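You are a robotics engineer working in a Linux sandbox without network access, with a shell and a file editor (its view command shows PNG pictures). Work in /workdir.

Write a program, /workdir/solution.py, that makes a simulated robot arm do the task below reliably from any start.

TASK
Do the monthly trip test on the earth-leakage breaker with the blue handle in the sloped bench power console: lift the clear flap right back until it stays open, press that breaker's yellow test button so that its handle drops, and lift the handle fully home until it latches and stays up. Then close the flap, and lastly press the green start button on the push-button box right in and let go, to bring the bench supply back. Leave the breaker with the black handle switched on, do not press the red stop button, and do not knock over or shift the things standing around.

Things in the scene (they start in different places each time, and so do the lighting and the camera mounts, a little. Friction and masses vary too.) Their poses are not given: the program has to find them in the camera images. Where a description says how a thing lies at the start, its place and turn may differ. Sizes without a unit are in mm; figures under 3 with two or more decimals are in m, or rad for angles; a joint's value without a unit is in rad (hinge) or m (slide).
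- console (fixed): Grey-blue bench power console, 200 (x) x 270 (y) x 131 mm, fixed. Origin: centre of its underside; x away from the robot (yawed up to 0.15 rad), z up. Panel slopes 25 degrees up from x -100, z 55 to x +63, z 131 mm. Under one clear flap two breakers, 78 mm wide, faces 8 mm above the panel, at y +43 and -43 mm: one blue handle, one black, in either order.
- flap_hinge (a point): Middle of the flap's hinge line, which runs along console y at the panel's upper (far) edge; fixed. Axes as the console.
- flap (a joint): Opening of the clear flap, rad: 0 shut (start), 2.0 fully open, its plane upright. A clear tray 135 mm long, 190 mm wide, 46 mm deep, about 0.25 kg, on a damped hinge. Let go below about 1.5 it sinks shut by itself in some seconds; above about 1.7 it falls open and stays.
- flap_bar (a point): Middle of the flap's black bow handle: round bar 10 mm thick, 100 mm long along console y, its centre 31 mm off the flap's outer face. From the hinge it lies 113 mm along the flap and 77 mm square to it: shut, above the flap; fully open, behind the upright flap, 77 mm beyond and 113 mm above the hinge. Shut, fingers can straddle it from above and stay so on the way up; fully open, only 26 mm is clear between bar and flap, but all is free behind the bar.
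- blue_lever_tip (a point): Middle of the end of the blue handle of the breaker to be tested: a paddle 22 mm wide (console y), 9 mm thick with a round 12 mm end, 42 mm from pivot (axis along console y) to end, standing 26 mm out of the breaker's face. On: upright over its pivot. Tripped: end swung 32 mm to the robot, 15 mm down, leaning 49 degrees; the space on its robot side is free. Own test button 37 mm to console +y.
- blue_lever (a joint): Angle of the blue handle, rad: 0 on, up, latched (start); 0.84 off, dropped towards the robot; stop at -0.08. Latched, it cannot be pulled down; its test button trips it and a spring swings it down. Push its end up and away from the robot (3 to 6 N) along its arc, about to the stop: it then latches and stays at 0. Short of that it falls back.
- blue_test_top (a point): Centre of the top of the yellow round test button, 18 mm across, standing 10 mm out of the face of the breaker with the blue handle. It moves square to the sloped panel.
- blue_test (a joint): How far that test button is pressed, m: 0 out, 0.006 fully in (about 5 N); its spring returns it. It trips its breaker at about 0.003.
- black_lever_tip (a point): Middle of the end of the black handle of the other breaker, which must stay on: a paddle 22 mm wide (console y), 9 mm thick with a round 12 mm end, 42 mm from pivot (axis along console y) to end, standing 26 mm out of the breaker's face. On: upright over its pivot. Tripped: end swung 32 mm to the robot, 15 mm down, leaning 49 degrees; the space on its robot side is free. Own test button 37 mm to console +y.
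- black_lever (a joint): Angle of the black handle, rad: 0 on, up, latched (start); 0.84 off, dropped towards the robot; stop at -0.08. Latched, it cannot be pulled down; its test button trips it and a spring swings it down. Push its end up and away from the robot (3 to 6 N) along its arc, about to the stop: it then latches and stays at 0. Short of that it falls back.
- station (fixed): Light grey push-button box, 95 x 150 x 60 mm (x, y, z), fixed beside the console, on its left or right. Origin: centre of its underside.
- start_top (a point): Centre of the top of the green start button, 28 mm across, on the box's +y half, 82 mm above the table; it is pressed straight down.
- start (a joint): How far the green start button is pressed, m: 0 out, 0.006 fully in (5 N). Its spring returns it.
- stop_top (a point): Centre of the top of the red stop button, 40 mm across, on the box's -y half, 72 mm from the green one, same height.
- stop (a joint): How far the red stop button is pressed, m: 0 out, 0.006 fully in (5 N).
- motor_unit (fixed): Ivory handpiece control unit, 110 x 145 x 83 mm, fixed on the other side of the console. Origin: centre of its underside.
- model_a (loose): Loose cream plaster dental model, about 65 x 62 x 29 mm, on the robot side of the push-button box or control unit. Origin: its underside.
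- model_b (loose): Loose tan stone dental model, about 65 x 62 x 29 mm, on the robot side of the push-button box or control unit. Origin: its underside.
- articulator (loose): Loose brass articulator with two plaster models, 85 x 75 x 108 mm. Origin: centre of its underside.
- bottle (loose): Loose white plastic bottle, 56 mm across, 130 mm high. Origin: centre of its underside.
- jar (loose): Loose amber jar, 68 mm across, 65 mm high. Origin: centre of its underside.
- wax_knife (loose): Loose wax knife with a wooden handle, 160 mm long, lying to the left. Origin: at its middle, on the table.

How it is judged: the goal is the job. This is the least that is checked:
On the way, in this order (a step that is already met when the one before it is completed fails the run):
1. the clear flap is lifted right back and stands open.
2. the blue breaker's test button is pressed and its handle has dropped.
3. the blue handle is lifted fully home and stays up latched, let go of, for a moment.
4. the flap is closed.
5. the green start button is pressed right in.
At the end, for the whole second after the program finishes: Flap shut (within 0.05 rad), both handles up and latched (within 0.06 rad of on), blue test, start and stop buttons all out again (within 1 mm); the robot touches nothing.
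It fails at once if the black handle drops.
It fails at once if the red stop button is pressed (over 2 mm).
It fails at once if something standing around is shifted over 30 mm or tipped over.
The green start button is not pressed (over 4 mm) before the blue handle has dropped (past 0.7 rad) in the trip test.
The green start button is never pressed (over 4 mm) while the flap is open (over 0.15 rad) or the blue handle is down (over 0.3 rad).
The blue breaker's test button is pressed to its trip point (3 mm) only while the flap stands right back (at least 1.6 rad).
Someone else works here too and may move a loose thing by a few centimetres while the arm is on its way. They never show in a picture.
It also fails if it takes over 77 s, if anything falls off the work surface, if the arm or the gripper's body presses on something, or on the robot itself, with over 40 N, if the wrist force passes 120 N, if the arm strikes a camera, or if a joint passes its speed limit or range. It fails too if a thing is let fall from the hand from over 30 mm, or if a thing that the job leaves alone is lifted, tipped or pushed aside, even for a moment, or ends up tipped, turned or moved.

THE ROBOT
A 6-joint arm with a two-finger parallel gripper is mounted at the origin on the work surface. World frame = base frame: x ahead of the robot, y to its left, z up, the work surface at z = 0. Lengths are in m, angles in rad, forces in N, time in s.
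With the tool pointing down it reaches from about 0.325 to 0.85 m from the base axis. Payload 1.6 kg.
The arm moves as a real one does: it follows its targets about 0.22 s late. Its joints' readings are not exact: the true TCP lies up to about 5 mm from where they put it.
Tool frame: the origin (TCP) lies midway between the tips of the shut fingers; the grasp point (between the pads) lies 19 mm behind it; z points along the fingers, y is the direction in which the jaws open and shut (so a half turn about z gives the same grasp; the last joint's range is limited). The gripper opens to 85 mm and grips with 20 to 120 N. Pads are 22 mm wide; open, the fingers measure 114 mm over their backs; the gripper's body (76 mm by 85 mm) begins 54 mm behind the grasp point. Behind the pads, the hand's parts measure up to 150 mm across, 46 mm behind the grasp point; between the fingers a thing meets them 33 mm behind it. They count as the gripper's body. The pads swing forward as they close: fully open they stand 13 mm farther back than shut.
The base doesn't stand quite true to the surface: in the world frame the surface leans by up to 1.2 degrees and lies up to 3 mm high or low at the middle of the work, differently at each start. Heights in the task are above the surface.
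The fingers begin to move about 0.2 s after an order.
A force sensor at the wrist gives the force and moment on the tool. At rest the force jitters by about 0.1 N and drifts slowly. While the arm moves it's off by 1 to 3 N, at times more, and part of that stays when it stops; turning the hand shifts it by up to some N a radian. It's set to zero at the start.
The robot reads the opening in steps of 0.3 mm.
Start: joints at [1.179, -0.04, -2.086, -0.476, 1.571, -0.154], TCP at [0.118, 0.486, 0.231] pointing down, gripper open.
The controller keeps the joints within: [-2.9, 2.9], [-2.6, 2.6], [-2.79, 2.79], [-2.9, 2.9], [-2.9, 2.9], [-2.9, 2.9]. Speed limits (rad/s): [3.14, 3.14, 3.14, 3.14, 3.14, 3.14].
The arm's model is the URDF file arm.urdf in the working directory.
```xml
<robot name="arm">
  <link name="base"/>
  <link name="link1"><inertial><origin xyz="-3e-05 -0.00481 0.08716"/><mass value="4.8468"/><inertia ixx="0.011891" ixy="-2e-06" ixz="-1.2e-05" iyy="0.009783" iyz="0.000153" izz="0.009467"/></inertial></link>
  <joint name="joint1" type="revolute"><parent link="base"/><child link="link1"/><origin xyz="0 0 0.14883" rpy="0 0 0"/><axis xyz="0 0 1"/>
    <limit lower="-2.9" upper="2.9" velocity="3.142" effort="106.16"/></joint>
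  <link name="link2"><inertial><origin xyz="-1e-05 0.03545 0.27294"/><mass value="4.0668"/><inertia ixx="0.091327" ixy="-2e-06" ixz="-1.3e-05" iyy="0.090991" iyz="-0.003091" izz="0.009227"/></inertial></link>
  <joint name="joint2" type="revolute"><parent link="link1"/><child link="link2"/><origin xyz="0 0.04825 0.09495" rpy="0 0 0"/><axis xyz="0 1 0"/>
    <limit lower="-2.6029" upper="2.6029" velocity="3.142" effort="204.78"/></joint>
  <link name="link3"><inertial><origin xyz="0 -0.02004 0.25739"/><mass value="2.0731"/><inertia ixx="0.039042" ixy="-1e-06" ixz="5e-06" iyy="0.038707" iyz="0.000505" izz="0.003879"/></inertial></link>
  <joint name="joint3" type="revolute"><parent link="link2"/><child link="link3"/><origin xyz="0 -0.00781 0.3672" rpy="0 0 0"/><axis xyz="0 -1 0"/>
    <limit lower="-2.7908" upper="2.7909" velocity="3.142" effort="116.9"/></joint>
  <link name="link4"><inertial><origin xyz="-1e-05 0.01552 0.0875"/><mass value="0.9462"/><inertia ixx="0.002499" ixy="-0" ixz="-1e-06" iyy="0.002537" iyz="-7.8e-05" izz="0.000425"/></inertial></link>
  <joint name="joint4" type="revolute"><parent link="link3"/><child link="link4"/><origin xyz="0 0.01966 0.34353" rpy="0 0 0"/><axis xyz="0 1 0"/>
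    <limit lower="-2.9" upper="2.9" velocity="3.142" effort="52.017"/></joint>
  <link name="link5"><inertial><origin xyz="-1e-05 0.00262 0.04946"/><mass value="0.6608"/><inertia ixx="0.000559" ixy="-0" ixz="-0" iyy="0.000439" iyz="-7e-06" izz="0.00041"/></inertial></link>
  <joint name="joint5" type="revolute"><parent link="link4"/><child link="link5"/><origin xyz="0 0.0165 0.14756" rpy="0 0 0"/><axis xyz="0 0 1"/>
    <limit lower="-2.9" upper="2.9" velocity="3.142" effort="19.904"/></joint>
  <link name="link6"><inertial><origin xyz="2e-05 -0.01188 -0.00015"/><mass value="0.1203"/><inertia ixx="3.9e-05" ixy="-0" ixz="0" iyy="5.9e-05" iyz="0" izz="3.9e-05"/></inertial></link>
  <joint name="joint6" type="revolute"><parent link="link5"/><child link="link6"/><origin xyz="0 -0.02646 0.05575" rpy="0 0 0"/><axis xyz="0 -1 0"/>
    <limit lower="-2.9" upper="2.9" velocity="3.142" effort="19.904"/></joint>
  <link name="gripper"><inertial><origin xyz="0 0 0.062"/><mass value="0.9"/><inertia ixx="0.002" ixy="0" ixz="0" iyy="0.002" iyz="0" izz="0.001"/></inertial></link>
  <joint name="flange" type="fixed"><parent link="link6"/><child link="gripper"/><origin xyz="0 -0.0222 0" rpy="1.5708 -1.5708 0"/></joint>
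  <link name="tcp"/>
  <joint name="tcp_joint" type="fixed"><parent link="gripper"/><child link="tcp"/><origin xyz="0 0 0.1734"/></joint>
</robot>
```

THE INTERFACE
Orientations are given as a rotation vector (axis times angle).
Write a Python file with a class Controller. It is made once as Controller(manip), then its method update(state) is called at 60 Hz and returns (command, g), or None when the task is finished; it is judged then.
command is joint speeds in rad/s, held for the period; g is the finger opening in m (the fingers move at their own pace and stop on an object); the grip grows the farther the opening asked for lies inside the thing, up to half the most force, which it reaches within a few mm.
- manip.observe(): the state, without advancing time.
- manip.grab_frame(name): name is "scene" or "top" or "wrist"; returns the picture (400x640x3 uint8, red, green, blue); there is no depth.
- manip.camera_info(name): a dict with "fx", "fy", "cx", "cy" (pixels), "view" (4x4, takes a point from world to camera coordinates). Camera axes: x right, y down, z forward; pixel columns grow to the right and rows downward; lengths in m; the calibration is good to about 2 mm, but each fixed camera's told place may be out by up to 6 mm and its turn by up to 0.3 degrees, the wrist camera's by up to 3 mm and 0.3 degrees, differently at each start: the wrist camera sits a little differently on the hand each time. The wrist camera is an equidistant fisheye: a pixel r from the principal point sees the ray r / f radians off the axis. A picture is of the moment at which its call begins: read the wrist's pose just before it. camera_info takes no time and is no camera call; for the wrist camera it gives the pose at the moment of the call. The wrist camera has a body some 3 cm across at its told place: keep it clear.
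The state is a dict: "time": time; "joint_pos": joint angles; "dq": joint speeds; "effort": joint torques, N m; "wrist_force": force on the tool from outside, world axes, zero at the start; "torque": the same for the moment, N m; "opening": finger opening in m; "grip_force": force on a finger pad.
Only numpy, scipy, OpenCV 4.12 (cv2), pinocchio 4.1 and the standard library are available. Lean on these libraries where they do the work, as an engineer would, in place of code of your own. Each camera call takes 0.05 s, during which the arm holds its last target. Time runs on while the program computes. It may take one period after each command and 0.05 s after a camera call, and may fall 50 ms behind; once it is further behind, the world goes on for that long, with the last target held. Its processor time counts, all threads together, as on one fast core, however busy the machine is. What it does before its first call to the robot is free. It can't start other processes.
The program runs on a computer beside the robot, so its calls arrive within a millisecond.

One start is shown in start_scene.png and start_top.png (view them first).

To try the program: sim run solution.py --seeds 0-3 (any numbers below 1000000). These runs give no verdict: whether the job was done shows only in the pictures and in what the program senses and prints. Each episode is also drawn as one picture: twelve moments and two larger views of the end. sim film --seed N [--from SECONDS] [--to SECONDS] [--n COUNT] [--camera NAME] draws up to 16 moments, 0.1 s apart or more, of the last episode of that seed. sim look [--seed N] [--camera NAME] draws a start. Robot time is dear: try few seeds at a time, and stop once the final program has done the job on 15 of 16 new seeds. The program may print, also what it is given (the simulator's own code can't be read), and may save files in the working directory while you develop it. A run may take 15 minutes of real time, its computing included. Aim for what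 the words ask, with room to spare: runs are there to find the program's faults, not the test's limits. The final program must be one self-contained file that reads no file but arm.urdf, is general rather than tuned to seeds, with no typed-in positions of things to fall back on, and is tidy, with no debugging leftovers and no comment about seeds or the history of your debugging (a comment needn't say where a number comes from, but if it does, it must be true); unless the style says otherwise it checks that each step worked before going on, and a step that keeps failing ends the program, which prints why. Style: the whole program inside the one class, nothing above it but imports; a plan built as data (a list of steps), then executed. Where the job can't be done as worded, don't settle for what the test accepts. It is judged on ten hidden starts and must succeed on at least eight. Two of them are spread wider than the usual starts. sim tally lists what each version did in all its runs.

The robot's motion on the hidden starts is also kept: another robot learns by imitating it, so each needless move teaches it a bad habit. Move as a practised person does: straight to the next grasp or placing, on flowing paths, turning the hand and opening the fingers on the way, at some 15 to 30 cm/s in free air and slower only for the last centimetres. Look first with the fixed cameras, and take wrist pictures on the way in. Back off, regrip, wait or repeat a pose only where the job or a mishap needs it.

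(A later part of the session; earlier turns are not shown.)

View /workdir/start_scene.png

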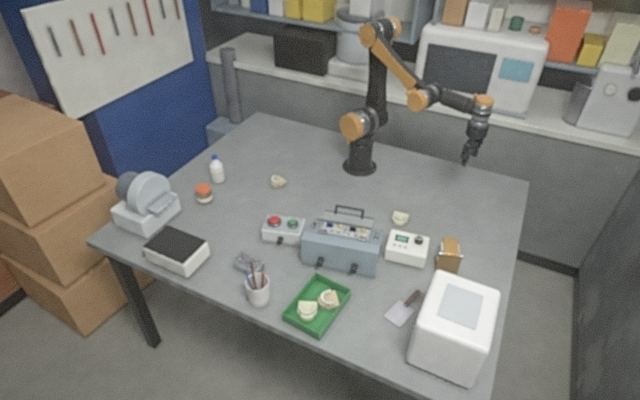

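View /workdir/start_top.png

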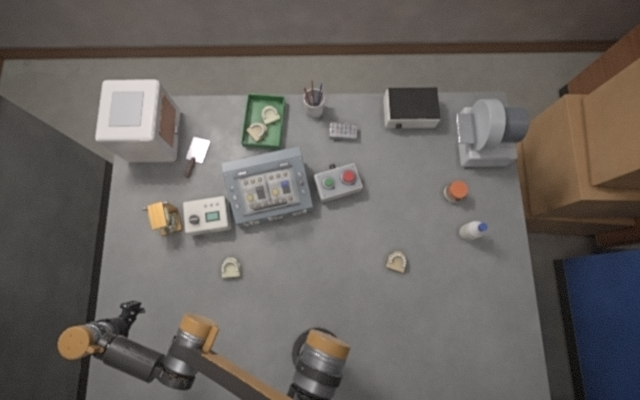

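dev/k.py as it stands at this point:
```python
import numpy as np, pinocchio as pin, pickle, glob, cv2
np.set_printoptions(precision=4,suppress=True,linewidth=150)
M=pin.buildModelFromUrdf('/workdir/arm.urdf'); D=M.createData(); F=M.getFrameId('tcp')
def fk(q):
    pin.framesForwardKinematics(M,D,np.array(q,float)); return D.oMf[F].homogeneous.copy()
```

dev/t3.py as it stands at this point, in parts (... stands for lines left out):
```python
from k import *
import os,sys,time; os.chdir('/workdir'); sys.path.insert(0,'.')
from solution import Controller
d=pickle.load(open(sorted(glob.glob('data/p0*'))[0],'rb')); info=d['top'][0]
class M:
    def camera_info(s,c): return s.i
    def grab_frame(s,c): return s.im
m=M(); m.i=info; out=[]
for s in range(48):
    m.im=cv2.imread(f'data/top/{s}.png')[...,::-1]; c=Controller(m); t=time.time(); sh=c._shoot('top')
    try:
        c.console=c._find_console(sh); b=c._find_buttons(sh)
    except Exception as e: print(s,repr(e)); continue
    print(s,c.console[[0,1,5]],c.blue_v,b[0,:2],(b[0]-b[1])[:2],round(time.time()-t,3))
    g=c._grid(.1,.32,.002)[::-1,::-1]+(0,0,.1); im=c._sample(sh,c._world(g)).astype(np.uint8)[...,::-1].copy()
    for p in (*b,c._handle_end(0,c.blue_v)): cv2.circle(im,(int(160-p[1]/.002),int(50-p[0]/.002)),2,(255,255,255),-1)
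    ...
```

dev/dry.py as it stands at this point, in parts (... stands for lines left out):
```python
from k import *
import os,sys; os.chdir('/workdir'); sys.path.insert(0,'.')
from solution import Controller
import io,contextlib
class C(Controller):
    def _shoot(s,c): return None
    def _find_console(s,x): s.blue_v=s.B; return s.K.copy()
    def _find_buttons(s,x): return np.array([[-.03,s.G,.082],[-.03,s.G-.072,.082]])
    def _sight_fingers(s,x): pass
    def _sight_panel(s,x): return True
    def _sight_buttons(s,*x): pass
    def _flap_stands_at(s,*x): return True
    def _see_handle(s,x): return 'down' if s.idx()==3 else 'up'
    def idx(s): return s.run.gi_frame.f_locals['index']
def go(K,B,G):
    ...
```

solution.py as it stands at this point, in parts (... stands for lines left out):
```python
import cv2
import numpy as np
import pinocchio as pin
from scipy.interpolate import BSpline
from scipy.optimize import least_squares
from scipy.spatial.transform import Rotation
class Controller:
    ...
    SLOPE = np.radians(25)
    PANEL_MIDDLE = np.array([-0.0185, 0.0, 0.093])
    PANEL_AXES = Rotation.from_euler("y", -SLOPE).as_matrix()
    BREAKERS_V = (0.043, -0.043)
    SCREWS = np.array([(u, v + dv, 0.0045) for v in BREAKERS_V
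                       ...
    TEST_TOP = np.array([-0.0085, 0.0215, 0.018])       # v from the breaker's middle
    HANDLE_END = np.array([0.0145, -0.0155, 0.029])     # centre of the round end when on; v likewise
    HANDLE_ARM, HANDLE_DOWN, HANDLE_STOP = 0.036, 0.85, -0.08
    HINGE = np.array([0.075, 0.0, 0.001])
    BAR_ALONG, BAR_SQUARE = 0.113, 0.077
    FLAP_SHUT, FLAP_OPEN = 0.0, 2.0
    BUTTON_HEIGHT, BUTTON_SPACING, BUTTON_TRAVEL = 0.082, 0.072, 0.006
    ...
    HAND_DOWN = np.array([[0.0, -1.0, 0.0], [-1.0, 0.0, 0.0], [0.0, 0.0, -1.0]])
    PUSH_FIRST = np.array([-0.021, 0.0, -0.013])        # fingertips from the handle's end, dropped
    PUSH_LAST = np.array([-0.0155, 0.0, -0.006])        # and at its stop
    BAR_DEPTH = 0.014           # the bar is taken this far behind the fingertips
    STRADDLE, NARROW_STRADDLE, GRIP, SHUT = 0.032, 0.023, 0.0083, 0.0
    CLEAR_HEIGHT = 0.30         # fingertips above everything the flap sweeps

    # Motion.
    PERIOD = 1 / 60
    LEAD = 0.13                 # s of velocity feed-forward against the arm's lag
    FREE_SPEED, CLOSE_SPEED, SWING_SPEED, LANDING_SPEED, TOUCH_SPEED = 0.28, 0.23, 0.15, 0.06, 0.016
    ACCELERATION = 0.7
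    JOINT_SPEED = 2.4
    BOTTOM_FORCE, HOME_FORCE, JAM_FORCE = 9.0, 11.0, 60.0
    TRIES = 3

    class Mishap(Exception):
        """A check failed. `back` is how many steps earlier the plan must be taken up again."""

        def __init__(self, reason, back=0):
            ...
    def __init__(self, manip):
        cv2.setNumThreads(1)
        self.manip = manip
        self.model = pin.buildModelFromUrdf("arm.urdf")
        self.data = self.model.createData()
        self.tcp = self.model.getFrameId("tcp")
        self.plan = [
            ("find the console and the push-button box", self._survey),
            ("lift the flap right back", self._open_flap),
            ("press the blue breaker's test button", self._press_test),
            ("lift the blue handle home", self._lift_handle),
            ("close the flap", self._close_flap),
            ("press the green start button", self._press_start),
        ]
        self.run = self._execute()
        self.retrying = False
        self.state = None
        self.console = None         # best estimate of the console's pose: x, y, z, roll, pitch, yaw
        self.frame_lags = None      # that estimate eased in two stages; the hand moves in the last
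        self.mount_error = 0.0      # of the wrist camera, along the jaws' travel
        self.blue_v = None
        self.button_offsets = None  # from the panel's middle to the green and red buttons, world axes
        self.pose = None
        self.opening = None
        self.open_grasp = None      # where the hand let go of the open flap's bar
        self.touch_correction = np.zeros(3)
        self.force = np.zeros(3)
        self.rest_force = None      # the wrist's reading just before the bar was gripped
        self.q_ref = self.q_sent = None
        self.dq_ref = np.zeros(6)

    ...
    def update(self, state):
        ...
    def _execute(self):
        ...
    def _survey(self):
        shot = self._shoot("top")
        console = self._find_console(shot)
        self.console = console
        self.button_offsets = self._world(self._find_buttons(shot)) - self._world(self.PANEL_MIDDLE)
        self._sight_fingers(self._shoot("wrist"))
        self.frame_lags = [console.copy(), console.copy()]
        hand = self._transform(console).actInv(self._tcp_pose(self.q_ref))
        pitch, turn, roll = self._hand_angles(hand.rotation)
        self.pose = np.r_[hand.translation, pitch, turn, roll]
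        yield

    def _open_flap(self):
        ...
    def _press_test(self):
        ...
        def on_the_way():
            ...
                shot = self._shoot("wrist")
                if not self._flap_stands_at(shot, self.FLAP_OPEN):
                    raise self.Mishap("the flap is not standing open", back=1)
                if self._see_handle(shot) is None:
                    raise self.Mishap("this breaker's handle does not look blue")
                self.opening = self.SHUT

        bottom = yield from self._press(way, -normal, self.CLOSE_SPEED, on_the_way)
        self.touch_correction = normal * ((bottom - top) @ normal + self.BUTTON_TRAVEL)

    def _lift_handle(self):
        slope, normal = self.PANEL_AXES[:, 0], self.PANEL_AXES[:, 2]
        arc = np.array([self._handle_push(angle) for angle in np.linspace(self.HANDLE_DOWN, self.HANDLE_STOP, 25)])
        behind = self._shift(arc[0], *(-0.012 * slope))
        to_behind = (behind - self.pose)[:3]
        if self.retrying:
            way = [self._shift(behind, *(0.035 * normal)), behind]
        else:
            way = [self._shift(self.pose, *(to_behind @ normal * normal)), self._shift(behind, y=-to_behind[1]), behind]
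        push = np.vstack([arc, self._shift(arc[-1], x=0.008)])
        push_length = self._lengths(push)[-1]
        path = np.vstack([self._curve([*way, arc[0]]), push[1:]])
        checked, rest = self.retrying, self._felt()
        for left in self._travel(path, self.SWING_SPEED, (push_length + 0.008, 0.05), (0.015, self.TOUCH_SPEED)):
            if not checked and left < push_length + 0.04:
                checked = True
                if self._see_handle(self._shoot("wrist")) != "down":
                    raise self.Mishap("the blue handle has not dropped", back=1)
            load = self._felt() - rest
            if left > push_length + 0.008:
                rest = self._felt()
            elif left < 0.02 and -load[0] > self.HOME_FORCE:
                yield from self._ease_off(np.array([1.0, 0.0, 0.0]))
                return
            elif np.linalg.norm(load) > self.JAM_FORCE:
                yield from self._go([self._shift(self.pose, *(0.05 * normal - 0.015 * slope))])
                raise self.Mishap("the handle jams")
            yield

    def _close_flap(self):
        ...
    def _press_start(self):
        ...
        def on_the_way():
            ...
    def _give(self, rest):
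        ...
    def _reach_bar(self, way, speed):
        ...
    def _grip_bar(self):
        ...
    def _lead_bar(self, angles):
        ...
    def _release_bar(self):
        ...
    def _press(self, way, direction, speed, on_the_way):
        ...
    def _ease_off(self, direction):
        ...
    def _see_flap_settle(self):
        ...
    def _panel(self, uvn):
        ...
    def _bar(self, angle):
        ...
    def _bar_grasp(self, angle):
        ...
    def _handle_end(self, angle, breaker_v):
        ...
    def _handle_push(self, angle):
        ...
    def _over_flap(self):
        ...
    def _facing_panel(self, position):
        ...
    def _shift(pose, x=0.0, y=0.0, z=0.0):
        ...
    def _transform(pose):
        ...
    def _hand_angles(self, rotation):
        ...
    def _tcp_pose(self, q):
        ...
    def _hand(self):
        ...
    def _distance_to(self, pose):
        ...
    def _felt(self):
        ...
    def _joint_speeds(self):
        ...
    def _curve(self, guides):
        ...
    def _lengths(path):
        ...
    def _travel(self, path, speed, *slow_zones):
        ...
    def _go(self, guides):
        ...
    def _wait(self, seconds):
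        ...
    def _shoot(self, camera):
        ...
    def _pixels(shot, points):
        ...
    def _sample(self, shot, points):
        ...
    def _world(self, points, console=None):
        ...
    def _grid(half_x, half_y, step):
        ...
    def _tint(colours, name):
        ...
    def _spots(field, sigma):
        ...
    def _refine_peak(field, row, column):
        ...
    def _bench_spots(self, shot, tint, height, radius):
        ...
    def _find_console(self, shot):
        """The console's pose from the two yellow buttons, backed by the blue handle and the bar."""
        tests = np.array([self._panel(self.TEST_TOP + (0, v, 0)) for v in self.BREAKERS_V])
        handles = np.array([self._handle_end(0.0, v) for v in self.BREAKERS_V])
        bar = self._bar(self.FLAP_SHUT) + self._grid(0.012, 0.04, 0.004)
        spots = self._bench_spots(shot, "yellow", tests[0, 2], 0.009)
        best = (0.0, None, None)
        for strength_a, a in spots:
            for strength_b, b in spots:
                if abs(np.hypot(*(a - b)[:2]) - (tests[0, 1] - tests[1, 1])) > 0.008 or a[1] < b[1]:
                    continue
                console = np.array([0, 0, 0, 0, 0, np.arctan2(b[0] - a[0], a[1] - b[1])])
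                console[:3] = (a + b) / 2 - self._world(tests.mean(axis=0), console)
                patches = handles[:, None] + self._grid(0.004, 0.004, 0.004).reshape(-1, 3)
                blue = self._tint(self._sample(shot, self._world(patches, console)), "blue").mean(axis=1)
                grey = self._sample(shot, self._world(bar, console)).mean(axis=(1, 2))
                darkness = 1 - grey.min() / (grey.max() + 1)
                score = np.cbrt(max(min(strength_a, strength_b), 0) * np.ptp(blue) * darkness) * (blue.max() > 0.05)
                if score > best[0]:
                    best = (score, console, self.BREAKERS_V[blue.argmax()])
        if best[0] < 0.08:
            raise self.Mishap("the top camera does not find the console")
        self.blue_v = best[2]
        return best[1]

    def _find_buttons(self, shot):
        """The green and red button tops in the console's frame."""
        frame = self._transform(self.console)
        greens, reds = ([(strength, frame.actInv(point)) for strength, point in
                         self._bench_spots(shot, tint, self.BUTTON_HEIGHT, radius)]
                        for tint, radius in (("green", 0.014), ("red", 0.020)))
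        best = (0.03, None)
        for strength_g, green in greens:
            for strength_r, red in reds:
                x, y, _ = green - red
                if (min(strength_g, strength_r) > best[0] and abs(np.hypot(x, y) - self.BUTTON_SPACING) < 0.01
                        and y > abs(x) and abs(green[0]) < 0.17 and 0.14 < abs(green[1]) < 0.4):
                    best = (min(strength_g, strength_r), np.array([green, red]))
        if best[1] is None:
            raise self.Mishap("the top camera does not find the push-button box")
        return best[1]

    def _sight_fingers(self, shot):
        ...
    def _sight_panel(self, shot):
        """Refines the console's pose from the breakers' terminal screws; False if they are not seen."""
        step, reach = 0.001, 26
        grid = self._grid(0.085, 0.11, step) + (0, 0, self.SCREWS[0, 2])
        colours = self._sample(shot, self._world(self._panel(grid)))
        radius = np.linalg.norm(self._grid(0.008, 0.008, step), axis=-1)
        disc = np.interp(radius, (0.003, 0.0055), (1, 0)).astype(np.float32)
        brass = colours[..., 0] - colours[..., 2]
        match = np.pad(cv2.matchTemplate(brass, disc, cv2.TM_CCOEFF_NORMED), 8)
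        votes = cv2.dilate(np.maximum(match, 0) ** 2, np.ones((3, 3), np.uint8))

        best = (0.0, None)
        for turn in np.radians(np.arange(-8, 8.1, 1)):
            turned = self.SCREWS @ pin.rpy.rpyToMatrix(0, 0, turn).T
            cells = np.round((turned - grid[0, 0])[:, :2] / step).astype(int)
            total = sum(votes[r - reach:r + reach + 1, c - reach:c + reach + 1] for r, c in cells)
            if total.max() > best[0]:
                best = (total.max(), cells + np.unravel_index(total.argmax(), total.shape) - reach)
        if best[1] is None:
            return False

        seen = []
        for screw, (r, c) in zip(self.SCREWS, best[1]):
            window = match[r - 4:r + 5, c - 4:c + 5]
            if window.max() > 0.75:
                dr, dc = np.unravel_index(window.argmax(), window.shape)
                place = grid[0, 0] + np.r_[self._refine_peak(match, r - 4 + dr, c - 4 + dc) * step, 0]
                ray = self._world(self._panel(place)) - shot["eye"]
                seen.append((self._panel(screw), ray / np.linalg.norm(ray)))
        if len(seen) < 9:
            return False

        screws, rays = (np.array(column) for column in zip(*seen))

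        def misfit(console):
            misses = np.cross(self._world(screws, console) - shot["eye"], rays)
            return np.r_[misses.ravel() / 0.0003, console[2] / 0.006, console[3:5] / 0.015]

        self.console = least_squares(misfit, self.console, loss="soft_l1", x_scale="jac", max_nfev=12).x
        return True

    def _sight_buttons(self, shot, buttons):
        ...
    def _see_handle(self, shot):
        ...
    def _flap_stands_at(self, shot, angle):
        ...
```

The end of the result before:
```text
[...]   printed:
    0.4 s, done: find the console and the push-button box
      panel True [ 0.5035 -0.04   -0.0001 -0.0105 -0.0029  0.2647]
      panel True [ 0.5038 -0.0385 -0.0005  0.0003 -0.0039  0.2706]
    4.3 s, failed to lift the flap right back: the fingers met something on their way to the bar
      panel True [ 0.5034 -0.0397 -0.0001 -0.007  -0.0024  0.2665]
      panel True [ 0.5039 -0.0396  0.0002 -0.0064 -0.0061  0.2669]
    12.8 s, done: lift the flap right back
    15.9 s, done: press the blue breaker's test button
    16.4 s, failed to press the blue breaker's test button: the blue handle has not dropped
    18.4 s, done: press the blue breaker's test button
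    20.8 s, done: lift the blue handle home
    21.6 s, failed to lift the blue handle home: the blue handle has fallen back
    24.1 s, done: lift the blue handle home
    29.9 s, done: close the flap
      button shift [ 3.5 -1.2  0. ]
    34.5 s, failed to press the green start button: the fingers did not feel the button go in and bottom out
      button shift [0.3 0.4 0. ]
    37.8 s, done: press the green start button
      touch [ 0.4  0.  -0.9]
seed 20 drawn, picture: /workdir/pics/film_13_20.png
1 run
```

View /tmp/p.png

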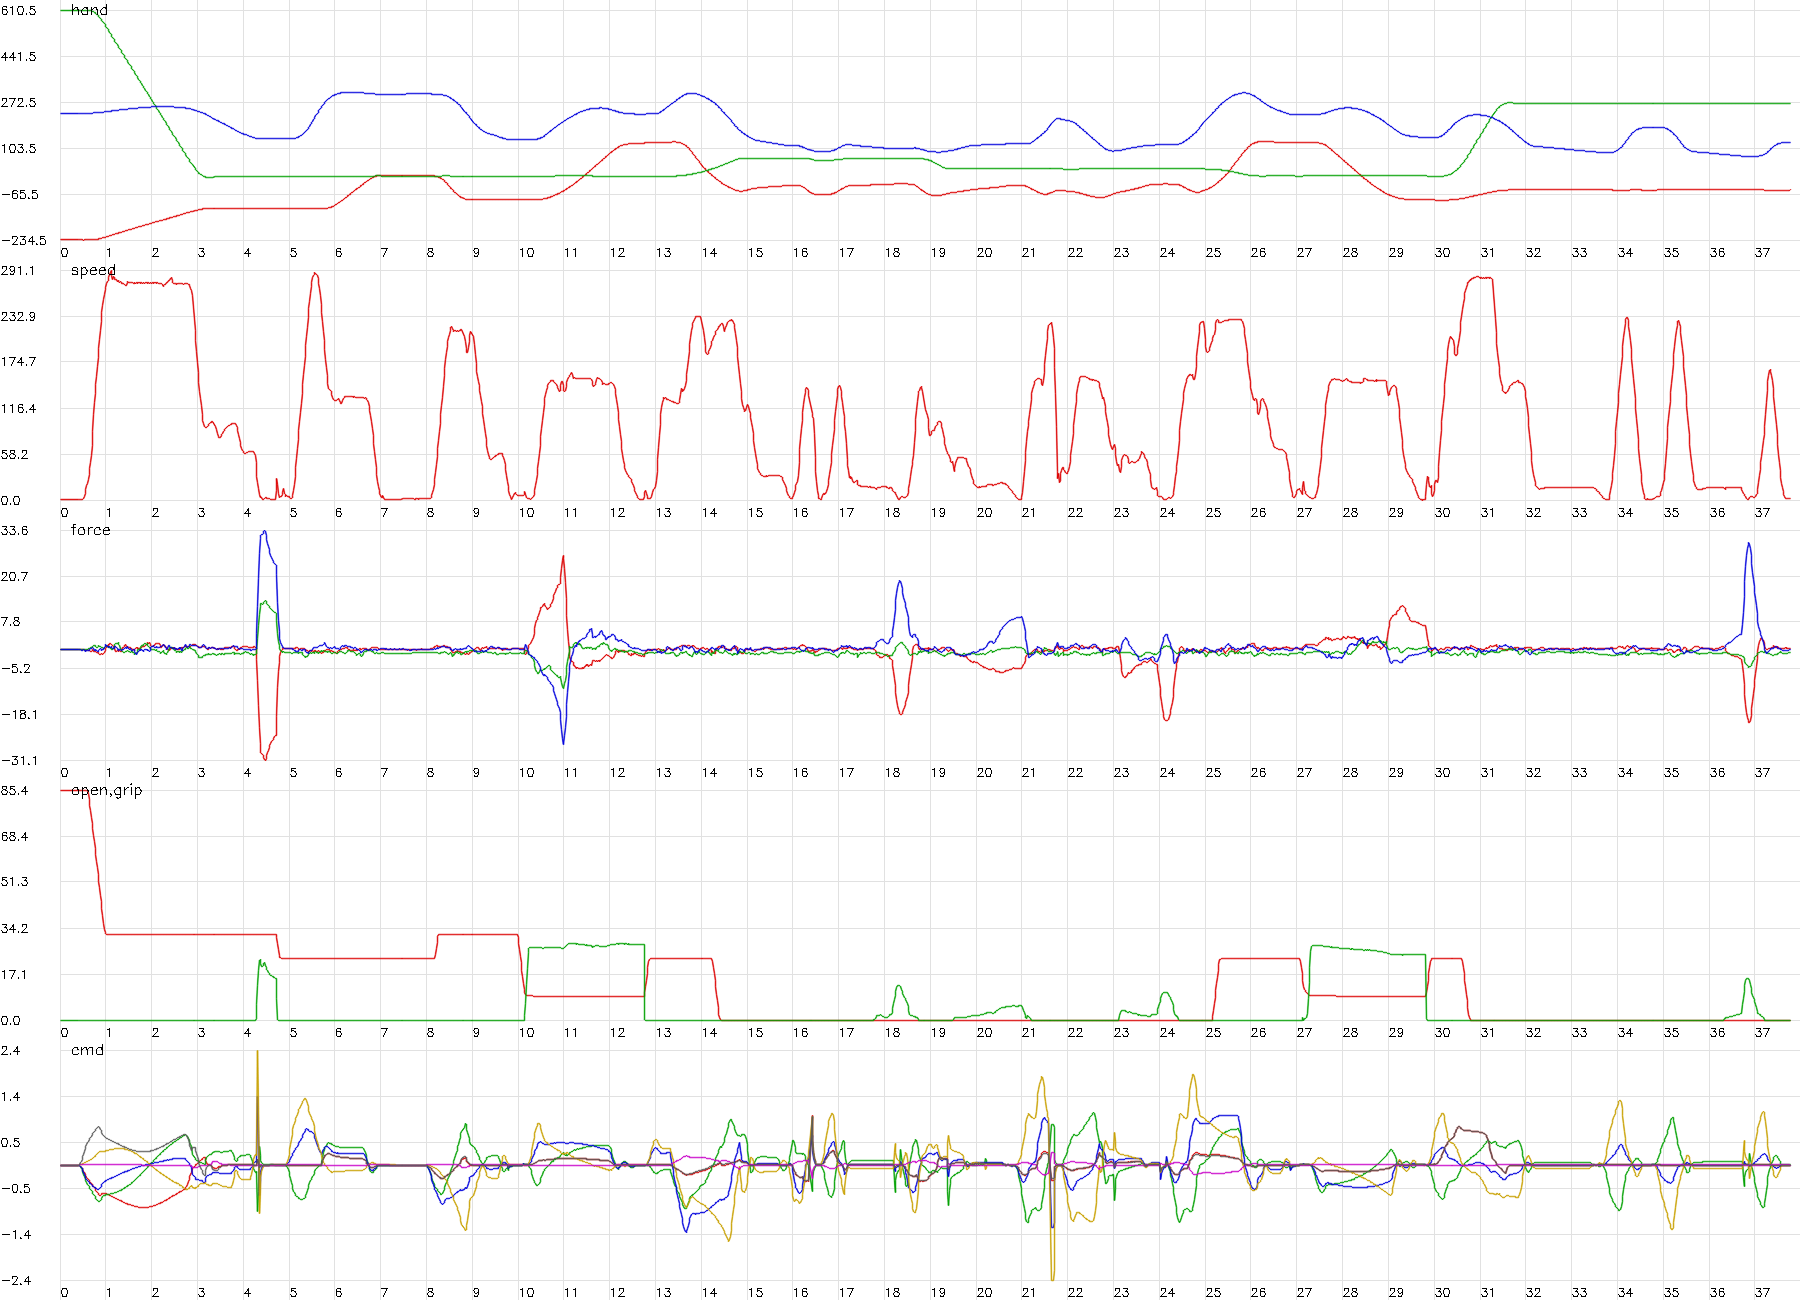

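```bash
cd /workdir; python - <<'E'
s=open('solution.py').read()
def R(a,b,n=1):
    global s
    assert s.count(a)==n,a
    s=s.replace(a,b)
R("""        behind = self._shift(arc[0], *(-0.012 * slope))
        to_behind = (behind - self.pose)[:3]
""","""        behind = self._shift(arc[0], *(-0.012 * slope - 0.002 * normal))
""")
R("""            way = [self._shift(self.pose, *(to_behind @ normal * normal)), self._shift(behind, y=-to_behind[1]), behind]
""","""            beside = self._shift(behind, y=self.pose[1] - behind[1])
            way = [self._shift(self.pose, *(0.018 * normal)), self._shift(beside, *(0.012 * normal)), behind]
""")
R("""    FREE_SPEED, CLOSE_SPEED, SWING_SPEED, LANDING_SPEED, TOUCH_SPEED = 0.28, 0.23, 0.15, 0.06, 0.016
""","""    FREE_SPEED, OVER_FLAP_SPEED, SWING_SPEED = 0.28, 0.23, 0.15
    LANDING_SPEED, TOUCH_SPEED = 0.06, 0.016
""")
s=s.replace("CLOSE_SPEED","OVER_FLAP_SPEED")
R("JAM_FORCE = 9.0, 11.0, 60.0","JAM_FORCE = 9.0, 11.0, 70.0")
R("""        console = self._find_console(shot)
        self.console = console
""","""        self.console, self.blue_v = self._find_console(shot)
""")
R("[console.copy(), console.copy()]","[self.console.copy(), self.console.copy()]")
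R("self._transform(console).actInv(self._tcp_pose","self._transform(self.console).actInv(self._tcp_pose")
R("""        pitch, turn, roll = self._hand_angles(hand.rotation)
        self.pose = np.r_[hand.translation, pitch, turn, roll]""","""        self.pose = np.r_[hand.translation, self._hand_angles(hand.rotation)]""")
R("""        self.blue_v = best[2]
        return best[1]""","""        return best[1:]""")
R("The console's pose from the two yellow buttons, backed by the blue handle and the bar.","The console's pose and the blue breaker's v, from the yellow buttons, the handles and the bar.")
R("        self.blue_v = None\n","        self.blue_v = None          # middle of the breaker with the blue handle\n")
R("        self.touch_correction = np.zeros(3)\n","        self.touch_correction = np.zeros(3)     # the panel as felt, less the panel as seen\n")
open('solution.py','w').write(s)
E
sed -i "s/s.blue_v=s.B; return s.K.copy()/return s.K.copy(),s.B/" dev/dry.py; cat solution.py; awk 'length>120' solution.py
cd dev; cat > t10.py <<'E'
from k import *
import os,sys; os.chdir('/workdir')
src=open('solution.py').read().replace("        if best[0] < 0.08:","        self.sc=best[0]\n        if best[0] < 0.08:").replace("                if score > best[0]:","                self.al.append(score)\n                if score > best[0]:").replace("        if best[1] is None:\n            raise self.Mishap(\"the top camera does not find the push","        self.sb=best[0]\n        if best[1] is None:\n            raise self.Mishap(\"the top camera does not find the push")
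exec(src)
d=pickle.load(open(sorted(glob.glob('data/p0*'))[0],'rb'))
class M:
    def camera_info(s,c): return d['top'][0]
    def grab_frame(s,c): return s.im
m=M();o=[]
for s in range(48):
    m.im=cv2.imread(f'data/top/{s}.png')[...,::-1]; c=Controller(m); c.al=[0]; sh=c._shoot('top'); c.console,_=c._find_console(sh); c._find_buttons(sh); o.append((c.sc,sorted(c.al)[-2],c.sb))
o=np.array(o); print(o.min(0),o.max(0),(o[:,1]/o[:,0]).max())
E
python t10.py
```

```text
import cv2
import numpy as np
import pinocchio as pin
from scipy.interpolate import BSpline
from scipy.optimize import least_squares
from scipy.spatial.transform import Rotation


class Controller:
    """Trip test of the breaker with the blue handle, then restart of the bench supply.

    The top camera finds the console and the push-button box. Wrist pictures taken on the move
    refine both and check each step's result; presses and pushes end on force.

    A hand pose is (x, y, z, pitch, turn, roll) in the console's frame. With all three angles zero
    the fingers point down, the jaws open along x and the wrist camera is on the -y side.
    Panel coordinates (u, v, n) run up the slope, along y and out of the panel, from its middle.
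    """

    # Console layout (m, rad).
    SLOPE = np.radians(25)
    PANEL_MIDDLE = np.array([-0.0185, 0.0, 0.093])
    PANEL_AXES = Rotation.from_euler("y", -SLOPE).as_matrix()
    BREAKERS_V = (0.043, -0.043)
    SCREWS = np.array([(u, v + dv, 0.0045) for v in BREAKERS_V
                       for u in (0.0428, -0.0428) for dv in (-0.024, 0.0, 0.024)])
    TEST_TOP = np.array([-0.0085, 0.0215, 0.018])       # v from the breaker's middle
    HANDLE_END = np.array([0.0145, -0.0155, 0.029])     # centre of the round end when on; v likewise
    HANDLE_ARM, HANDLE_DOWN, HANDLE_STOP = 0.036, 0.85, -0.08
    HINGE = np.array([0.075, 0.0, 0.001])
    BAR_ALONG, BAR_SQUARE = 0.113, 0.077
    FLAP_SHUT, FLAP_OPEN = 0.0, 2.0
    BUTTON_HEIGHT, BUTTON_SPACING, BUTTON_TRAVEL = 0.082, 0.072, 0.006

    # Hand.
    HAND_DOWN = np.array([[0.0, -1.0, 0.0], [-1.0, 0.0, 0.0], [0.0, 0.0, -1.0]])
    PUSH_FIRST = np.array([-0.021, 0.0, -0.013])        # fingertips from the handle's end, dropped
    PUSH_LAST = np.array([-0.0155, 0.0, -0.006])        # and at its stop
    BAR_DEPTH = 0.014           # the bar is taken this far behind the fingertips
    STRADDLE, NARROW_STRADDLE, GRIP, SHUT = 0.032, 0.023, 0.0083, 0.0
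    CLEAR_HEIGHT = 0.30         # fingertips above everything the flap sweeps

    # Motion.
    PERIOD = 1 / 60
    LEAD = 0.13                 # s of velocity feed-forward against the arm's lag
    FREE_SPEED, OVER_FLAP_SPEED, SWING_SPEED = 0.28, 0.23, 0.15
    LANDING_SPEED, TOUCH_SPEED = 0.06, 0.016
    ACCELERATION = 0.7
    JOINT_SPEED = 2.4
    BOTTOM_FORCE, HOME_FORCE, JAM_FORCE = 9.0, 11.0, 70.0
    TRIES = 3

    class Mishap(Exception):
        """A check failed. `back` is how many steps earlier the plan must be taken up again."""

        def __init__(self, reason, back=0):
            super().__init__(reason)
            self.back = back

    def __init__(self, manip):
        cv2.setNumThreads(1)
        self.manip = manip
        self.model = pin.buildModelFromUrdf("arm.urdf")
        self.data = self.model.createData()
        self.tcp = self.model.getFrameId("tcp")
        self.plan = [
            ("find the console and the push-button box", self._survey),
            ("lift the flap right back", self._open_flap),
            ("press the blue breaker's test button", self._press_test),
            ("lift the blue handle home", self._lift_handle),
            ("close the flap", self._close_flap),
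            ("press the green start button", self._press_start),
        ]
        self.run = self._execute()
        self.retrying = False
        self.state = None
        self.console = None         # best estimate of the console's pose: x, y, z, roll, pitch, yaw
        self.frame_lags = None      # that estimate eased in two stages; the hand moves in the last
        self.mount_error = 0.0      # of the wrist camera, along the jaws' travel
        self.blue_v = None          # middle of the breaker with the blue handle
        self.button_offsets = None  # from the panel's middle to the green and red buttons, world axes
        self.pose = None
        self.opening = None
        self.open_grasp = None      # where the hand let go of the open flap's bar
        self.touch_correction = np.zeros(3)     # the panel as felt, less the panel as seen
        self.force = np.zeros(3)
        self.rest_force = None      # the wrist's reading just before the bar was gripped
        self.q_ref = self.q_sent = None
        self.dq_ref = np.zeros(6)

    # ------------------------------------------------------------------ execution

    def update(self, state):
        self.state = state
        if self.q_ref is None:
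            self.q_ref = np.array(state["joint_pos"], float)
            self.q_sent = self.q_ref.copy()
            self.opening = float(state["opening"])
        self.force += 0.4 * (np.asarray(state["wrist_force"]) - self.force)
        try:
            next(self.run)
        except StopIteration:
            return None
        return self._joint_speeds(), self.opening

    def _execute(self):
        """Runs the plan, one control period per yield."""
        failures = [0] * len(self.plan)
        index = 0
        while index < len(self.plan):
            name, action = self.plan[index]
            try:
                yield from action()
            except self.Mishap as mishap:
                index -= mishap.back
                failures[index] += 1
                print(f"{self.state['time']:.1f} s, failed to {self.plan[index][0]}: {mishap}")
                if failures[index] >= self.TRIES:
                    print(f"giving up after {self.TRIES} tries")
                    yield from self._wait(0.3)
                    return
                self.retrying = True
                yield from self._wait(0.2)
            else:
                print(f"{self.state['time']:.1f} s, done: {name}")
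                self.retrying = False
                index += 1

    # ------------------------------------------------------------------ steps

    def _survey(self):
        shot = self._shoot("top")
        self.console, self.blue_v = self._find_console(shot)
        self.button_offsets = self._world(self._find_buttons(shot)) - self._world(self.PANEL_MIDDLE)
        self._sight_fingers(self._shoot("wrist"))
        self.frame_lags = [self.console.copy(), self.console.copy()]
        hand = self._transform(self.console).actInv(self._tcp_pose(self.q_ref))
        self.pose = np.r_[hand.translation, self._hand_angles(hand.rotation)]
        yield

    def _open_flap(self):
        if self.retrying and (yield from self._see_flap_settle()) == self.FLAP_OPEN:
            return
        grasp = self._bar_grasp(self.FLAP_SHUT)
        way = [self._shift(grasp, z=0.15), self._shift(grasp, z=0.02), grasp]
        self.opening = self.STRADDLE
        looks, found = [0.12, 0.08], False
        for _ in self._reach_bar(way, self.FREE_SPEED):
            if looks and self._distance_to(grasp) < looks[0]:
                looks.pop(0)
                found |= self._sight_panel(self._shoot("wrist"))
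                if not looks and not found:
                    raise self.Mishap("the wrist camera does not find the breakers")
            yield
        yield from self._grip_bar()

        # At either end the flap settles the last few millimetres onto its stop by its own weight.
        angles = np.linspace(self.FLAP_SHUT, self.FLAP_OPEN - 0.025, 80)
        yield from self._lead_bar(angles)
        self.open_grasp = self._shift(self.pose, *(0.8 * (self._bar(self.FLAP_OPEN) - self._bar(angles[-1]))))
        yield from self._release_bar()

    def _press_test(self):
        top = self._panel(self.TEST_TOP + (0, self.blue_v, 0))
        normal = self.PANEL_AXES[:, 2]
        way = [self._facing_panel(top + height * normal) for height in (0.015, 0.0, -0.013)]
        hinge_x = self._panel(self.HINGE)[0]
        checked = self.pose[2] < top[2] + 0.1       # a repeat starts in front of the open flap
        if not checked:
            over = self._over_flap() if self.pose[0] > hinge_x + 0.05 else self._over_flap()[-1:]
            way = [*over, self._facing_panel(top + 0.07 * normal), *way]

        def on_the_way():
            nonlocal checked
            if not checked and self._hand()[0] < hinge_x:
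                checked = True
                shot = self._shoot("wrist")
                if not self._flap_stands_at(shot, self.FLAP_OPEN):
                    raise self.Mishap("the flap is not standing open", back=1)
                if self._see_handle(shot) is None:
                    raise self.Mishap("this breaker's handle does not look blue")
                self.opening = self.SHUT

        bottom = yield from self._press(way, -normal, self.OVER_FLAP_SPEED, on_the_way)
        self.touch_correction = normal * ((bottom - top) @ normal + self.BUTTON_TRAVEL)

    def _lift_handle(self):
        slope, normal = self.PANEL_AXES[:, 0], self.PANEL_AXES[:, 2]
        arc = np.array([self._handle_push(angle) for angle in np.linspace(self.HANDLE_DOWN, self.HANDLE_STOP, 25)])
        behind = self._shift(arc[0], *(-0.012 * slope - 0.002 * normal))
        if self.retrying:
            way = [self._shift(behind, *(0.035 * normal)), behind]
        else:
            beside = self._shift(behind, y=self.pose[1] - behind[1])
            way = [self._shift(self.pose, *(0.018 * normal)), self._shift(beside, *(0.012 * normal)), behind]
        push = np.vstack([arc, self._shift(arc[-1], x=0.008)])
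        push_length = self._lengths(push)[-1]
        path = np.vstack([self._curve([*way, arc[0]]), push[1:]])
        checked, rest = self.retrying, self._felt()
        for left in self._travel(path, self.SWING_SPEED, (push_length + 0.008, 0.05), (0.015, self.TOUCH_SPEED)):
            if not checked and left < push_length + 0.04:
                checked = True
                if self._see_handle(self._shoot("wrist")) != "down":
                    raise self.Mishap("the blue handle has not dropped", back=1)
            load = self._felt() - rest
            if left > push_length + 0.008:
                rest = self._felt()
            elif left < 0.02 and -load[0] > self.HOME_FORCE:
                yield from self._ease_off(np.array([1.0, 0.0, 0.0]))
                return
            elif np.linalg.norm(load) > self.JAM_FORCE:
                yield from self._go([self._shift(self.pose, *(0.05 * normal - 0.015 * slope))])
                raise self.Mishap("the handle jams")
            yield

    def _close_flap(self):
        if self.retrying and (yield from self._see_flap_settle()) == self.FLAP_SHUT:
            return
        grasp = self._bar_grasp(self.FLAP_OPEN)
        start, checked = self.pose.copy(), self.retrying
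        way = [*self._over_flap()[::-1], grasp]
        if self.retrying:
            way = way[1:]
        else:
            slope, normal = self.PANEL_AXES[:, 0], self.PANEL_AXES[:, 2]
            way = [self._shift(start, *(0.012 * normal - 0.012 * slope)),
                   self._shift(start, *(0.07 * normal - 0.012 * slope)), *way]
        for _ in self._reach_bar(way, self.OVER_FLAP_SPEED):
            if not checked and self._distance_to(start) > 0.07:
                checked = True
                if self._see_handle(self._shoot("wrist")) != "up":
                    raise self.Mishap("the blue handle has fallen back", back=1)
                self.opening = self.NARROW_STRADDLE
            yield
        yield from self._grip_bar()
        yield from self._lead_bar(np.linspace(self.FLAP_OPEN, self.FLAP_SHUT + 0.05, 80))
        yield from self._release_bar()

    def _press_start(self):
        buttons = self.PANEL_MIDDLE + self.button_offsets @ self._transform(self.console).rotation
        buttons[:, 2] = self.BUTTON_HEIGHT
        top, start = np.r_[buttons[0], 0, 0, 0], self.pose.copy()
        way = [self._shift(top, z=height) for height in (0.02, 0.0, -0.016)]
        checked, sighted = self.retrying, False
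        if not self.retrying:
            way = [self._shift(start, z=0.085), self._shift(top, z=0.14), *way]

        def on_the_way():
            nonlocal checked, sighted
            if not checked and self._hand()[2] > start[2] + 0.035:
                checked = True
                if not self._flap_stands_at(self._shoot("wrist"), self.FLAP_SHUT):
                    raise self.Mishap("the flap is not shut", back=1)
                self.opening = self.SHUT
            if not sighted and np.linalg.norm(self._hand()[:2] - top[:2]) < 0.045:
                sighted = True
                self._sight_buttons(self._shoot("wrist"), buttons)

        yield from self._press(way, np.array([0.0, 0.0, -1.0]), self.FREE_SPEED, on_the_way)
        yield from self._go([self._shift(self.pose, z=0.05)])
        yield from self._wait(0.2)

    # ------------------------------------------------------------------ skills

    def _give(self, rest):
        """How far the hand yields in one period to the load on it."""
        load = self._felt() - rest
        return self.PERIOD * 0.0003 * load * max(1 - 5.0 / (np.linalg.norm(load) + 1e-6), 0.0)

    def _reach_bar(self, way, speed):
        """Follows `way` down to straddle the bar, and stops if the fingers land on something."""
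        rest = self._felt()
        for left in self._travel(self._curve(way), speed, (0.025, self.LANDING_SPEED)):
            if left > 0.05:
                rest = self._felt()
            elif np.linalg.norm(self._felt() - rest) > 15:
                self.pose[:3] = self._hand()
                raise self.Mishap("the fingers met something on their way to the bar")
            yield

    def _grip_bar(self):
        """Closes gently on the straddled bar, letting it centre the hand."""
        rest, centre = self._felt(), self.pose[0]
        self.opening = 0.013
        for _ in range(round(1.0 / self.PERIOD)):
            self.opening = max(self.opening - 0.02 * self.PERIOD, self.GRIP)
            if self.state["opening"] > 0.014:
                self.pose[0] += 0.08 * (centre - self._hand()[0])
            self.pose[:3] += self._give(rest)
            yield
            if self.state["grip_force"] > 15 and self.state["opening"] < 0.015:
                self.rest_force = rest
                return
        raise self.Mishap("the bar is not between the fingers")

    def _lead_bar(self, angles):
        """Leads the gripped bar through these flap angles, yielding like a damped spring to loads."""
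        arc = np.array([self._shift(self.pose, *(self._bar(angle) - self._bar(angles[0]))) for angle in angles])
        given = np.zeros(3)
        heading = (arc[-1] - arc[-2])[:3] / np.linalg.norm((arc[-1] - arc[-2])[:3])
        for left in self._travel(arc, self.SWING_SPEED, (0.008, 0.03)):
            given += self._give(self.rest_force) - given * self.PERIOD / 0.4
            self.pose[:3] += given
            load = self._felt() - self.rest_force
            if self.state["grip_force"] < 3:
                raise self.Mishap("the bar has slipped out")
            if left < 0.01 and -load @ heading > self.BOTTOM_FORCE:
                yield from self._ease_off(heading)
                return
            if np.linalg.norm(load) > self.JAM_FORCE:
< truncated lines 311-424 >
...readings, console frame."""
        position = self._tcp_pose(np.asarray(self.state["joint_pos"], float)).translation
        return self._transform(self.frame_lags[1]).actInv(position)

    def _distance_to(self, pose):
        return np.linalg.norm(self._hand() - pose[:3])

    def _felt(self):
        """The wrist force along the console's axes."""
        return self._transform(self.frame_lags[1]).rotation.T @ self.force

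    def _joint_speeds(self):
        """Joint speeds that take the arm to the present hand pose."""
        if self.pose is None:
            return np.zeros(6)
        self.frame_lags[0] += 0.15 * (self.console - self.frame_lags[0])
        self.frame_lags[1] += 0.15 * (self.frame_lags[0] - self.frame_lags[1])
        pitch, turn, roll = self.pose[3:]
        hand = pin.SE3(pin.rpy.rpyToMatrix(roll, pitch, turn) @ self.HAND_DOWN, self.pose[:3].copy())
        goal = self._transform(self.frame_lags[1]) * hand
        q = self.q_ref.copy()
        for _ in range(3):
            error = pin.log6(self._tcp_pose(q).actInv(goal)).vector
            jacobian = pin.computeFrameJacobian(self.model, self.data, q, self.tcp)
            q += np.linalg.solve(jacobian.T @ jacobian + 1e-4 * np.eye(6), jacobian.T @ error)
        q = np.clip(q, self.model.lowerPositionLimit + 0.05, self.model.upperPositionLimit - 0.05)
        self.dq_ref += 0.5 * ((q - self.q_ref) / self.PERIOD - self.dq_ref)
        self.q_ref = q
        speeds = (q + self.LEAD * self.dq_ref - self.q_sent) / self.PERIOD
        speeds /= max(1.0, np.abs(speeds).max() / self.JOINT_SPEED)
        self.q_sent += speeds * self.PERIOD
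        return speeds

    def _curve(self, guides):
        """A smooth path from the present pose to the last guide pose, rounding the others."""
        points = np.array([self.pose, *guides])
        degree = min(2, len(points) - 1)
        knots = np.r_[np.zeros(degree), np.linspace(0, 1, len(points) - degree + 1), np.ones(degree)]
        return BSpline(knots, points, degree)(np.linspace(0, 1, 40 * len(points)))

    @staticmethod
    def _lengths(path):
        """Distance along a path; turning counts as a little distance too."""
        steps = np.linalg.norm(np.diff(path, axis=0) * (1, 1, 1, 0.1, 0.05, 0.1), axis=1)
        return np.r_[0, np.cumsum(steps + 1e-9)]

    def _travel(self, path, speed, *slow_zones):
        """Moves the hand pose along a path, yielding the distance left once a period.

        The speed rises once and falls once. Each slow zone is (distance from the end, speed in it).
        """
        lengths = self._lengths(path)
        s = np.linspace(0, lengths[-1], max(int(lengths[-1] / 0.001), 8))
        ds = s[1]
        points = np.column_stack([np.interp(s, lengths, column) for column in path[:, :3].T])
        bend = np.linalg.norm(np.gradient(np.gradient(points, ds, axis=0), ds, axis=0), axis=1)
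        bend = cv2.blur(bend[None], (7, 1))[0]
        limit = np.minimum(speed, np.sqrt(self.ACCELERATION / (bend + 1e-6)))
        for distance, zone_speed in slow_zones:
            limit = np.where(s[-1] - s < distance, np.minimum(limit, zone_speed), limit)
        limit[[0, -1]] = 0
        ramp = 2 * self.ACCELERATION * s
        rising = np.minimum.accumulate(limit ** 2 - ramp) + ramp
        falling = np.minimum.accumulate((limit ** 2 + ramp)[::-1])[::-1] - ramp
        v = np.sqrt(np.maximum(np.minimum(rising, falling), 0))
        peak = v.argmax()
        v[peak:] = np.minimum.accumulate(v[peak:])
        v[:peak] = np.minimum.accumulate(v[:peak][::-1])[::-1]
        times = np.r_[0, np.cumsum(2 * ds / (v[1:] + v[:-1]))]
        window = np.hanning(11)[1:-1]
        ticks = np.arange(1 - len(window), times[-1] / self.PERIOD + len(window)) * self.PERIOD
        progress = np.convolve(np.interp(ticks, times, s), window / window.sum(), "valid")
        poses = np.column_stack([np.interp(progress, lengths, column) for column in path.T])
        for done, pose in zip(progress, poses):
            self.pose = pose.copy()
            yield s[-1] - done

    def _go(self, guides):
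        for _ in self._travel(self._curve(guides), self.FREE_SPEED):
            yield

    def _wait(self, seconds):
        for _ in range(round(seconds / self.PERIOD)):
            yield

    # ------------------------------------------------------------------ cameras

    def _shoot(self, camera):
        shot = dict(self.manip.camera_info(camera), fisheye=camera == "wrist")
        shot["image"] = self.manip.grab_frame(camera).astype(np.float32)
        shot["view"] = np.array(shot["view"], float)
        if camera == "wrist":
            shot["view"][0, 3] += self.mount_error
        shot["eye"] = np.linalg.inv(shot["view"])[:3, 3]
        return shot

    @staticmethod
    def _pixels(shot, points):
        """Projects world points."""
        local = points @ shot["view"][:3, :3].T + shot["view"][:3, 3]
        across = np.hypot(local[..., 0], local[..., 1]) + 1e-9
        scale = np.arctan2(across, local[..., 2]) / across if shot["fisheye"] else 1 / local[..., 2]
        return local[..., :2] * scale[..., None] * (shot["fx"], shot["fy"]) + (shot["cx"], shot["cy"])

    def _sample(self, shot, points):
        """The picture's colours at a 2-D array of world points."""
        return cv2.remap(shot["image"], self._pixels(shot, points).astype(np.float32), None,
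                         cv2.INTER_LINEAR, borderMode=cv2.BORDER_CONSTANT)

    def _world(self, points, console=None):
        frame = self._transform(self.console if console is None else console)
        return points @ frame.rotation.T + frame.translation

    @staticmethod
    def _grid(half_x, half_y, step):
        """Points of a plane centred on the origin; rows run along x and columns along y."""
        x, y = (np.arange(-round(half / step), round(half / step) + 1) * step for half in (half_x, half_y))
        return np.stack(np.broadcast_arrays(x[:, None], y[None, :], 0.0), axis=-1)

    @staticmethod
    def _tint(colours, name):
        """How strongly colours lean to a hue, whatever their brightness."""
        r, g, b = np.moveaxis(colours, -1, 0)
        lean = {"yellow": np.minimum(r, g) - b, "blue": b - np.maximum(r, g),
                "green": g - np.maximum(r, b), "red": r - np.maximum(g, b)}[name]
        return lean / (colours.max(axis=-1) + 20)

    @staticmethod
    def _spots(field, sigma):
        """Response to round spots of about this size."""
        return cv2.GaussianBlur(field, (0, 0), sigma) - cv2.GaussianBlur(field, (0, 0), 2.2 * sigma)

    @staticmethod
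    def _refine_peak(field, row, column):
        """A peak's place to a fraction of a cell."""
        place = np.array([row, column], float)
        if 0 < row < field.shape[0] - 1 and 0 < column < field.shape[1] - 1:
            for axis, (a, b, c) in enumerate((field[row - 1:row + 2, column], field[row, column - 1:column + 2])):
                place[axis] += np.clip(0.5 * (c - a) / max(2 * b - a - c, 1e-9), -0.5, 0.5)
        return place

    def _bench_spots(self, shot, tint, height, radius):
        """The strongest spots of a hue at a height over the bench, as (strength, world point)."""
        step = 0.003
        grid = self._grid(0.33, 0.55, step) + (0.58, 0.0, height)
        field = self._spots(self._tint(self._sample(shot, grid), tint), 0.55 * radius / step)
        rows, columns = np.nonzero(field == cv2.dilate(field, np.ones((7, 7), np.uint8)))
        best = np.argsort(-field[rows, columns])[:30]
        return [(field[r, c], grid[0, 0] + np.r_[self._refine_peak(field, r, c) * step, 0])
                for r, c in zip(rows[best], columns[best])]

    def _find_console(self, shot):
        """The console's pose and the blue breaker's v, from the yellow buttons, the handles and the bar."""
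        tests = np.array([self._panel(self.TEST_TOP + (0, v, 0)) for v in self.BREAKERS_V])
        handles = np.array([self._handle_end(0.0, v) for v in self.BREAKERS_V])
        bar = self._bar(self.FLAP_SHUT) + self._grid(0.012, 0.04, 0.004)
        spots = self._bench_spots(shot, "yellow", tests[0, 2], 0.009)
        best = (0.0, None, None)
        for strength_a, a in spots:
            for strength_b, b in spots:
                if abs(np.hypot(*(a - b)[:2]) - (tests[0, 1] - tests[1, 1])) > 0.008 or a[1] < b[1]:
                    continue
                console = np.array([0, 0, 0, 0, 0, np.arctan2(b[0] - a[0], a[1] - b[1])])
                console[:3] = (a + b) / 2 - self._world(tests.mean(axis=0), console)
                patches = handles[:, None] + self._grid(0.004, 0.004, 0.004).reshape(-1, 3)
                blue = self._tint(self._sample(shot, self._world(patches, console)), "blue").mean(axis=1)
                grey = self._sample(shot, self._world(bar, console)).mean(axis=(1, 2))
                darkness = 1 - grey.min() / (grey.max() + 1)
                score = np.cbrt(max(min(strength_a, strength_b), 0) * np.ptp(blue) * darkness) * (blue.max() > 0.05)
                if score > best[0]:
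                    best = (score, console, self.BREAKERS_V[blue.argmax()])
        if best[0] < 0.08:
            raise self.Mishap("the top camera does not find the console")
        return best[1:]

    def _find_buttons(self, shot):
        """The green and red button tops in the console's frame."""
        frame = self._transform(self.console)
        greens, reds = ([(strength, frame.actInv(point)) for strength, point in
                         self._bench_spots(shot, tint, self.BUTTON_HEIGHT, radius)]
                        for tint, radius in (("green", 0.014), ("red", 0.020)))
        best = (0.03, None)
        for strength_g, green in greens:
            for strength_r, red in reds:
                x, y, _ = green - red
                if (min(strength_g, strength_r) > best[0] and abs(np.hypot(x, y) - self.BUTTON_SPACING) < 0.01
                        and y > abs(x) and abs(green[0]) < 0.17 and 0.14 < abs(green[1]) < 0.4):
                    best = (min(strength_g, strength_r), np.array([green, red]))
        if best[1] is None:
            raise self.Mishap("the top camera does not find the push-button box")
        return best[1]

    def _sight_fingers(self, shot):
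        """Measures how far off centre the wrist camera sees the gap between the open pads."""
        step = 0.00025
        depth, across, _ = np.moveaxis(self._grid(0.004, 0.06, step), -1, 0)
        far_edges = np.stack([np.full_like(depth, -0.011), across, depth - 0.026], axis=-1)
        hand = self._tcp_pose(self.q_ref)
        grey = self._sample(shot, far_edges @ hand.rotation.T + hand.translation).mean(axis=(0, 2))
        slope = np.gradient(cv2.GaussianBlur(grey[None], (0, 0), 1.5)[0])
        edges = [across[0, np.argmax(-side * slope * (abs(across[0] - side * self.opening / 2) < 0.007))]
                 for side in (-1, 1)]
        self.mount_error += np.clip(np.mean(edges), -0.004, 0.004)

    def _sight_panel(self, shot):
        """Refines the console's pose from the breakers' terminal screws; False if they are not seen."""
        step, reach = 0.001, 26
        grid = self._grid(0.085, 0.11, step) + (0, 0, self.SCREWS[0, 2])
        colours = self._sample(shot, self._world(self._panel(grid)))
        radius = np.linalg.norm(self._grid(0.008, 0.008, step), axis=-1)
        disc = np.interp(radius, (0.003, 0.0055), (1, 0)).astype(np.float32)
        brass = colours[..., 0] - colours[..., 2]
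        match = np.pad(cv2.matchTemplate(brass, disc, cv2.TM_CCOEFF_NORMED), 8)
        votes = cv2.dilate(np.maximum(match, 0) ** 2, np.ones((3, 3), np.uint8))

        best = (0.0, None)
        for turn in np.radians(np.arange(-8, 8.1, 1)):
            turned = self.SCREWS @ pin.rpy.rpyToMatrix(0, 0, turn).T
            cells = np.round((turned - grid[0, 0])[:, :2] / step).astype(int)
            total = sum(votes[r - reach:r + reach + 1, c - reach:c + reach + 1] for r, c in cells)
            if total.max() > best[0]:
                best = (total.max(), cells + np.unravel_index(total.argmax(), total.shape) - reach)
        if best[1] is None:
            return False

        seen = []
        for screw, (r, c) in zip(self.SCREWS, best[1]):
            window = match[r - 4:r + 5, c - 4:c + 5]
            if window.max() > 0.75:
                dr, dc = np.unravel_index(window.argmax(), window.shape)
                place = grid[0, 0] + np.r_[self._refine_peak(match, r - 4 + dr, c - 4 + dc) * step, 0]
                ray = self._world(self._panel(place)) - shot["eye"]
                seen.append((self._panel(screw), ray / np.linalg.norm(ray)))
        if len(seen) < 9:
            return False

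        screws, rays = (np.array(column) for column in zip(*seen))

        def misfit(console):
            misses = np.cross(self._world(screws, console) - shot["eye"], rays)
            return np.r_[misses.ravel() / 0.0003, console[2] / 0.006, console[3:5] / 0.015]

        self.console = least_squares(misfit, self.console, loss="soft_l1", x_scale="jac", max_nfev=12).x
        return True

    def _sight_buttons(self, shot, buttons):
        """Shifts the frame of the hand's moves onto whichever box button the fingers leave in view."""
        pixels = self._pixels(shot, self._world(buttons))
        which = np.linalg.norm(pixels - (shot["cx"], 0.6 * shot["cy"]), axis=1).argmin()
        grid = self._grid(0.036, 0.036, 0.001)
        tint = self._tint(self._sample(shot, self._world(buttons[which] + grid)), ("green", "red")[which])
        mask = tint > max(0.5 * np.percentile(tint, 97), 0.08)
        if 0.7 < mask.sum() / (np.pi * (14, 20)[which] ** 2) < 1.5:
            self.console[:3] = self._world(grid[mask].mean(axis=0))

    def _see_handle(self, shot):
        """Where the blue handle's end shows: "up", "down", or None if in neither place."""
        patch = self._grid(0.003, 0.006, 0.0015)
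        up, down = (self._tint(self._sample(shot, self._world(self._handle_end(angle, self.blue_v) + patch)),
                               "blue").mean() for angle in (0.0, self.HANDLE_DOWN))
        if max(up, down) < 0.12:
            return None
        return "up" if up > down else "down"

    def _flap_stands_at(self, shot, angle):
        """Whether the bar shows as a dark line where it lies at this opening of the flap."""
        along = np.outer(np.linspace(-0.04, 0.0, 15), (0, 1, 0))
        sight = self._bar(angle) - self._transform(self.console).actInv(shot["eye"])
        across = np.cross(sight, (0, 1, 0))
        offsets = np.outer(np.arange(-16, 17) * 0.001, across / np.linalg.norm(across))
        grey = self._sample(shot, self._world(self._bar(angle) + offsets[:, None] + along)).mean(axis=-1)
        profile = np.median(grey, axis=1)
        beside = max(np.median(profile[:7]), np.median(profile[-7:]))
        return 0 < profile[8:-8].min() < max(0.75 * beside, 50)
[0.1184 0.     0.0592] [0.2035 0.0416 0.1169] 0.3402134
```

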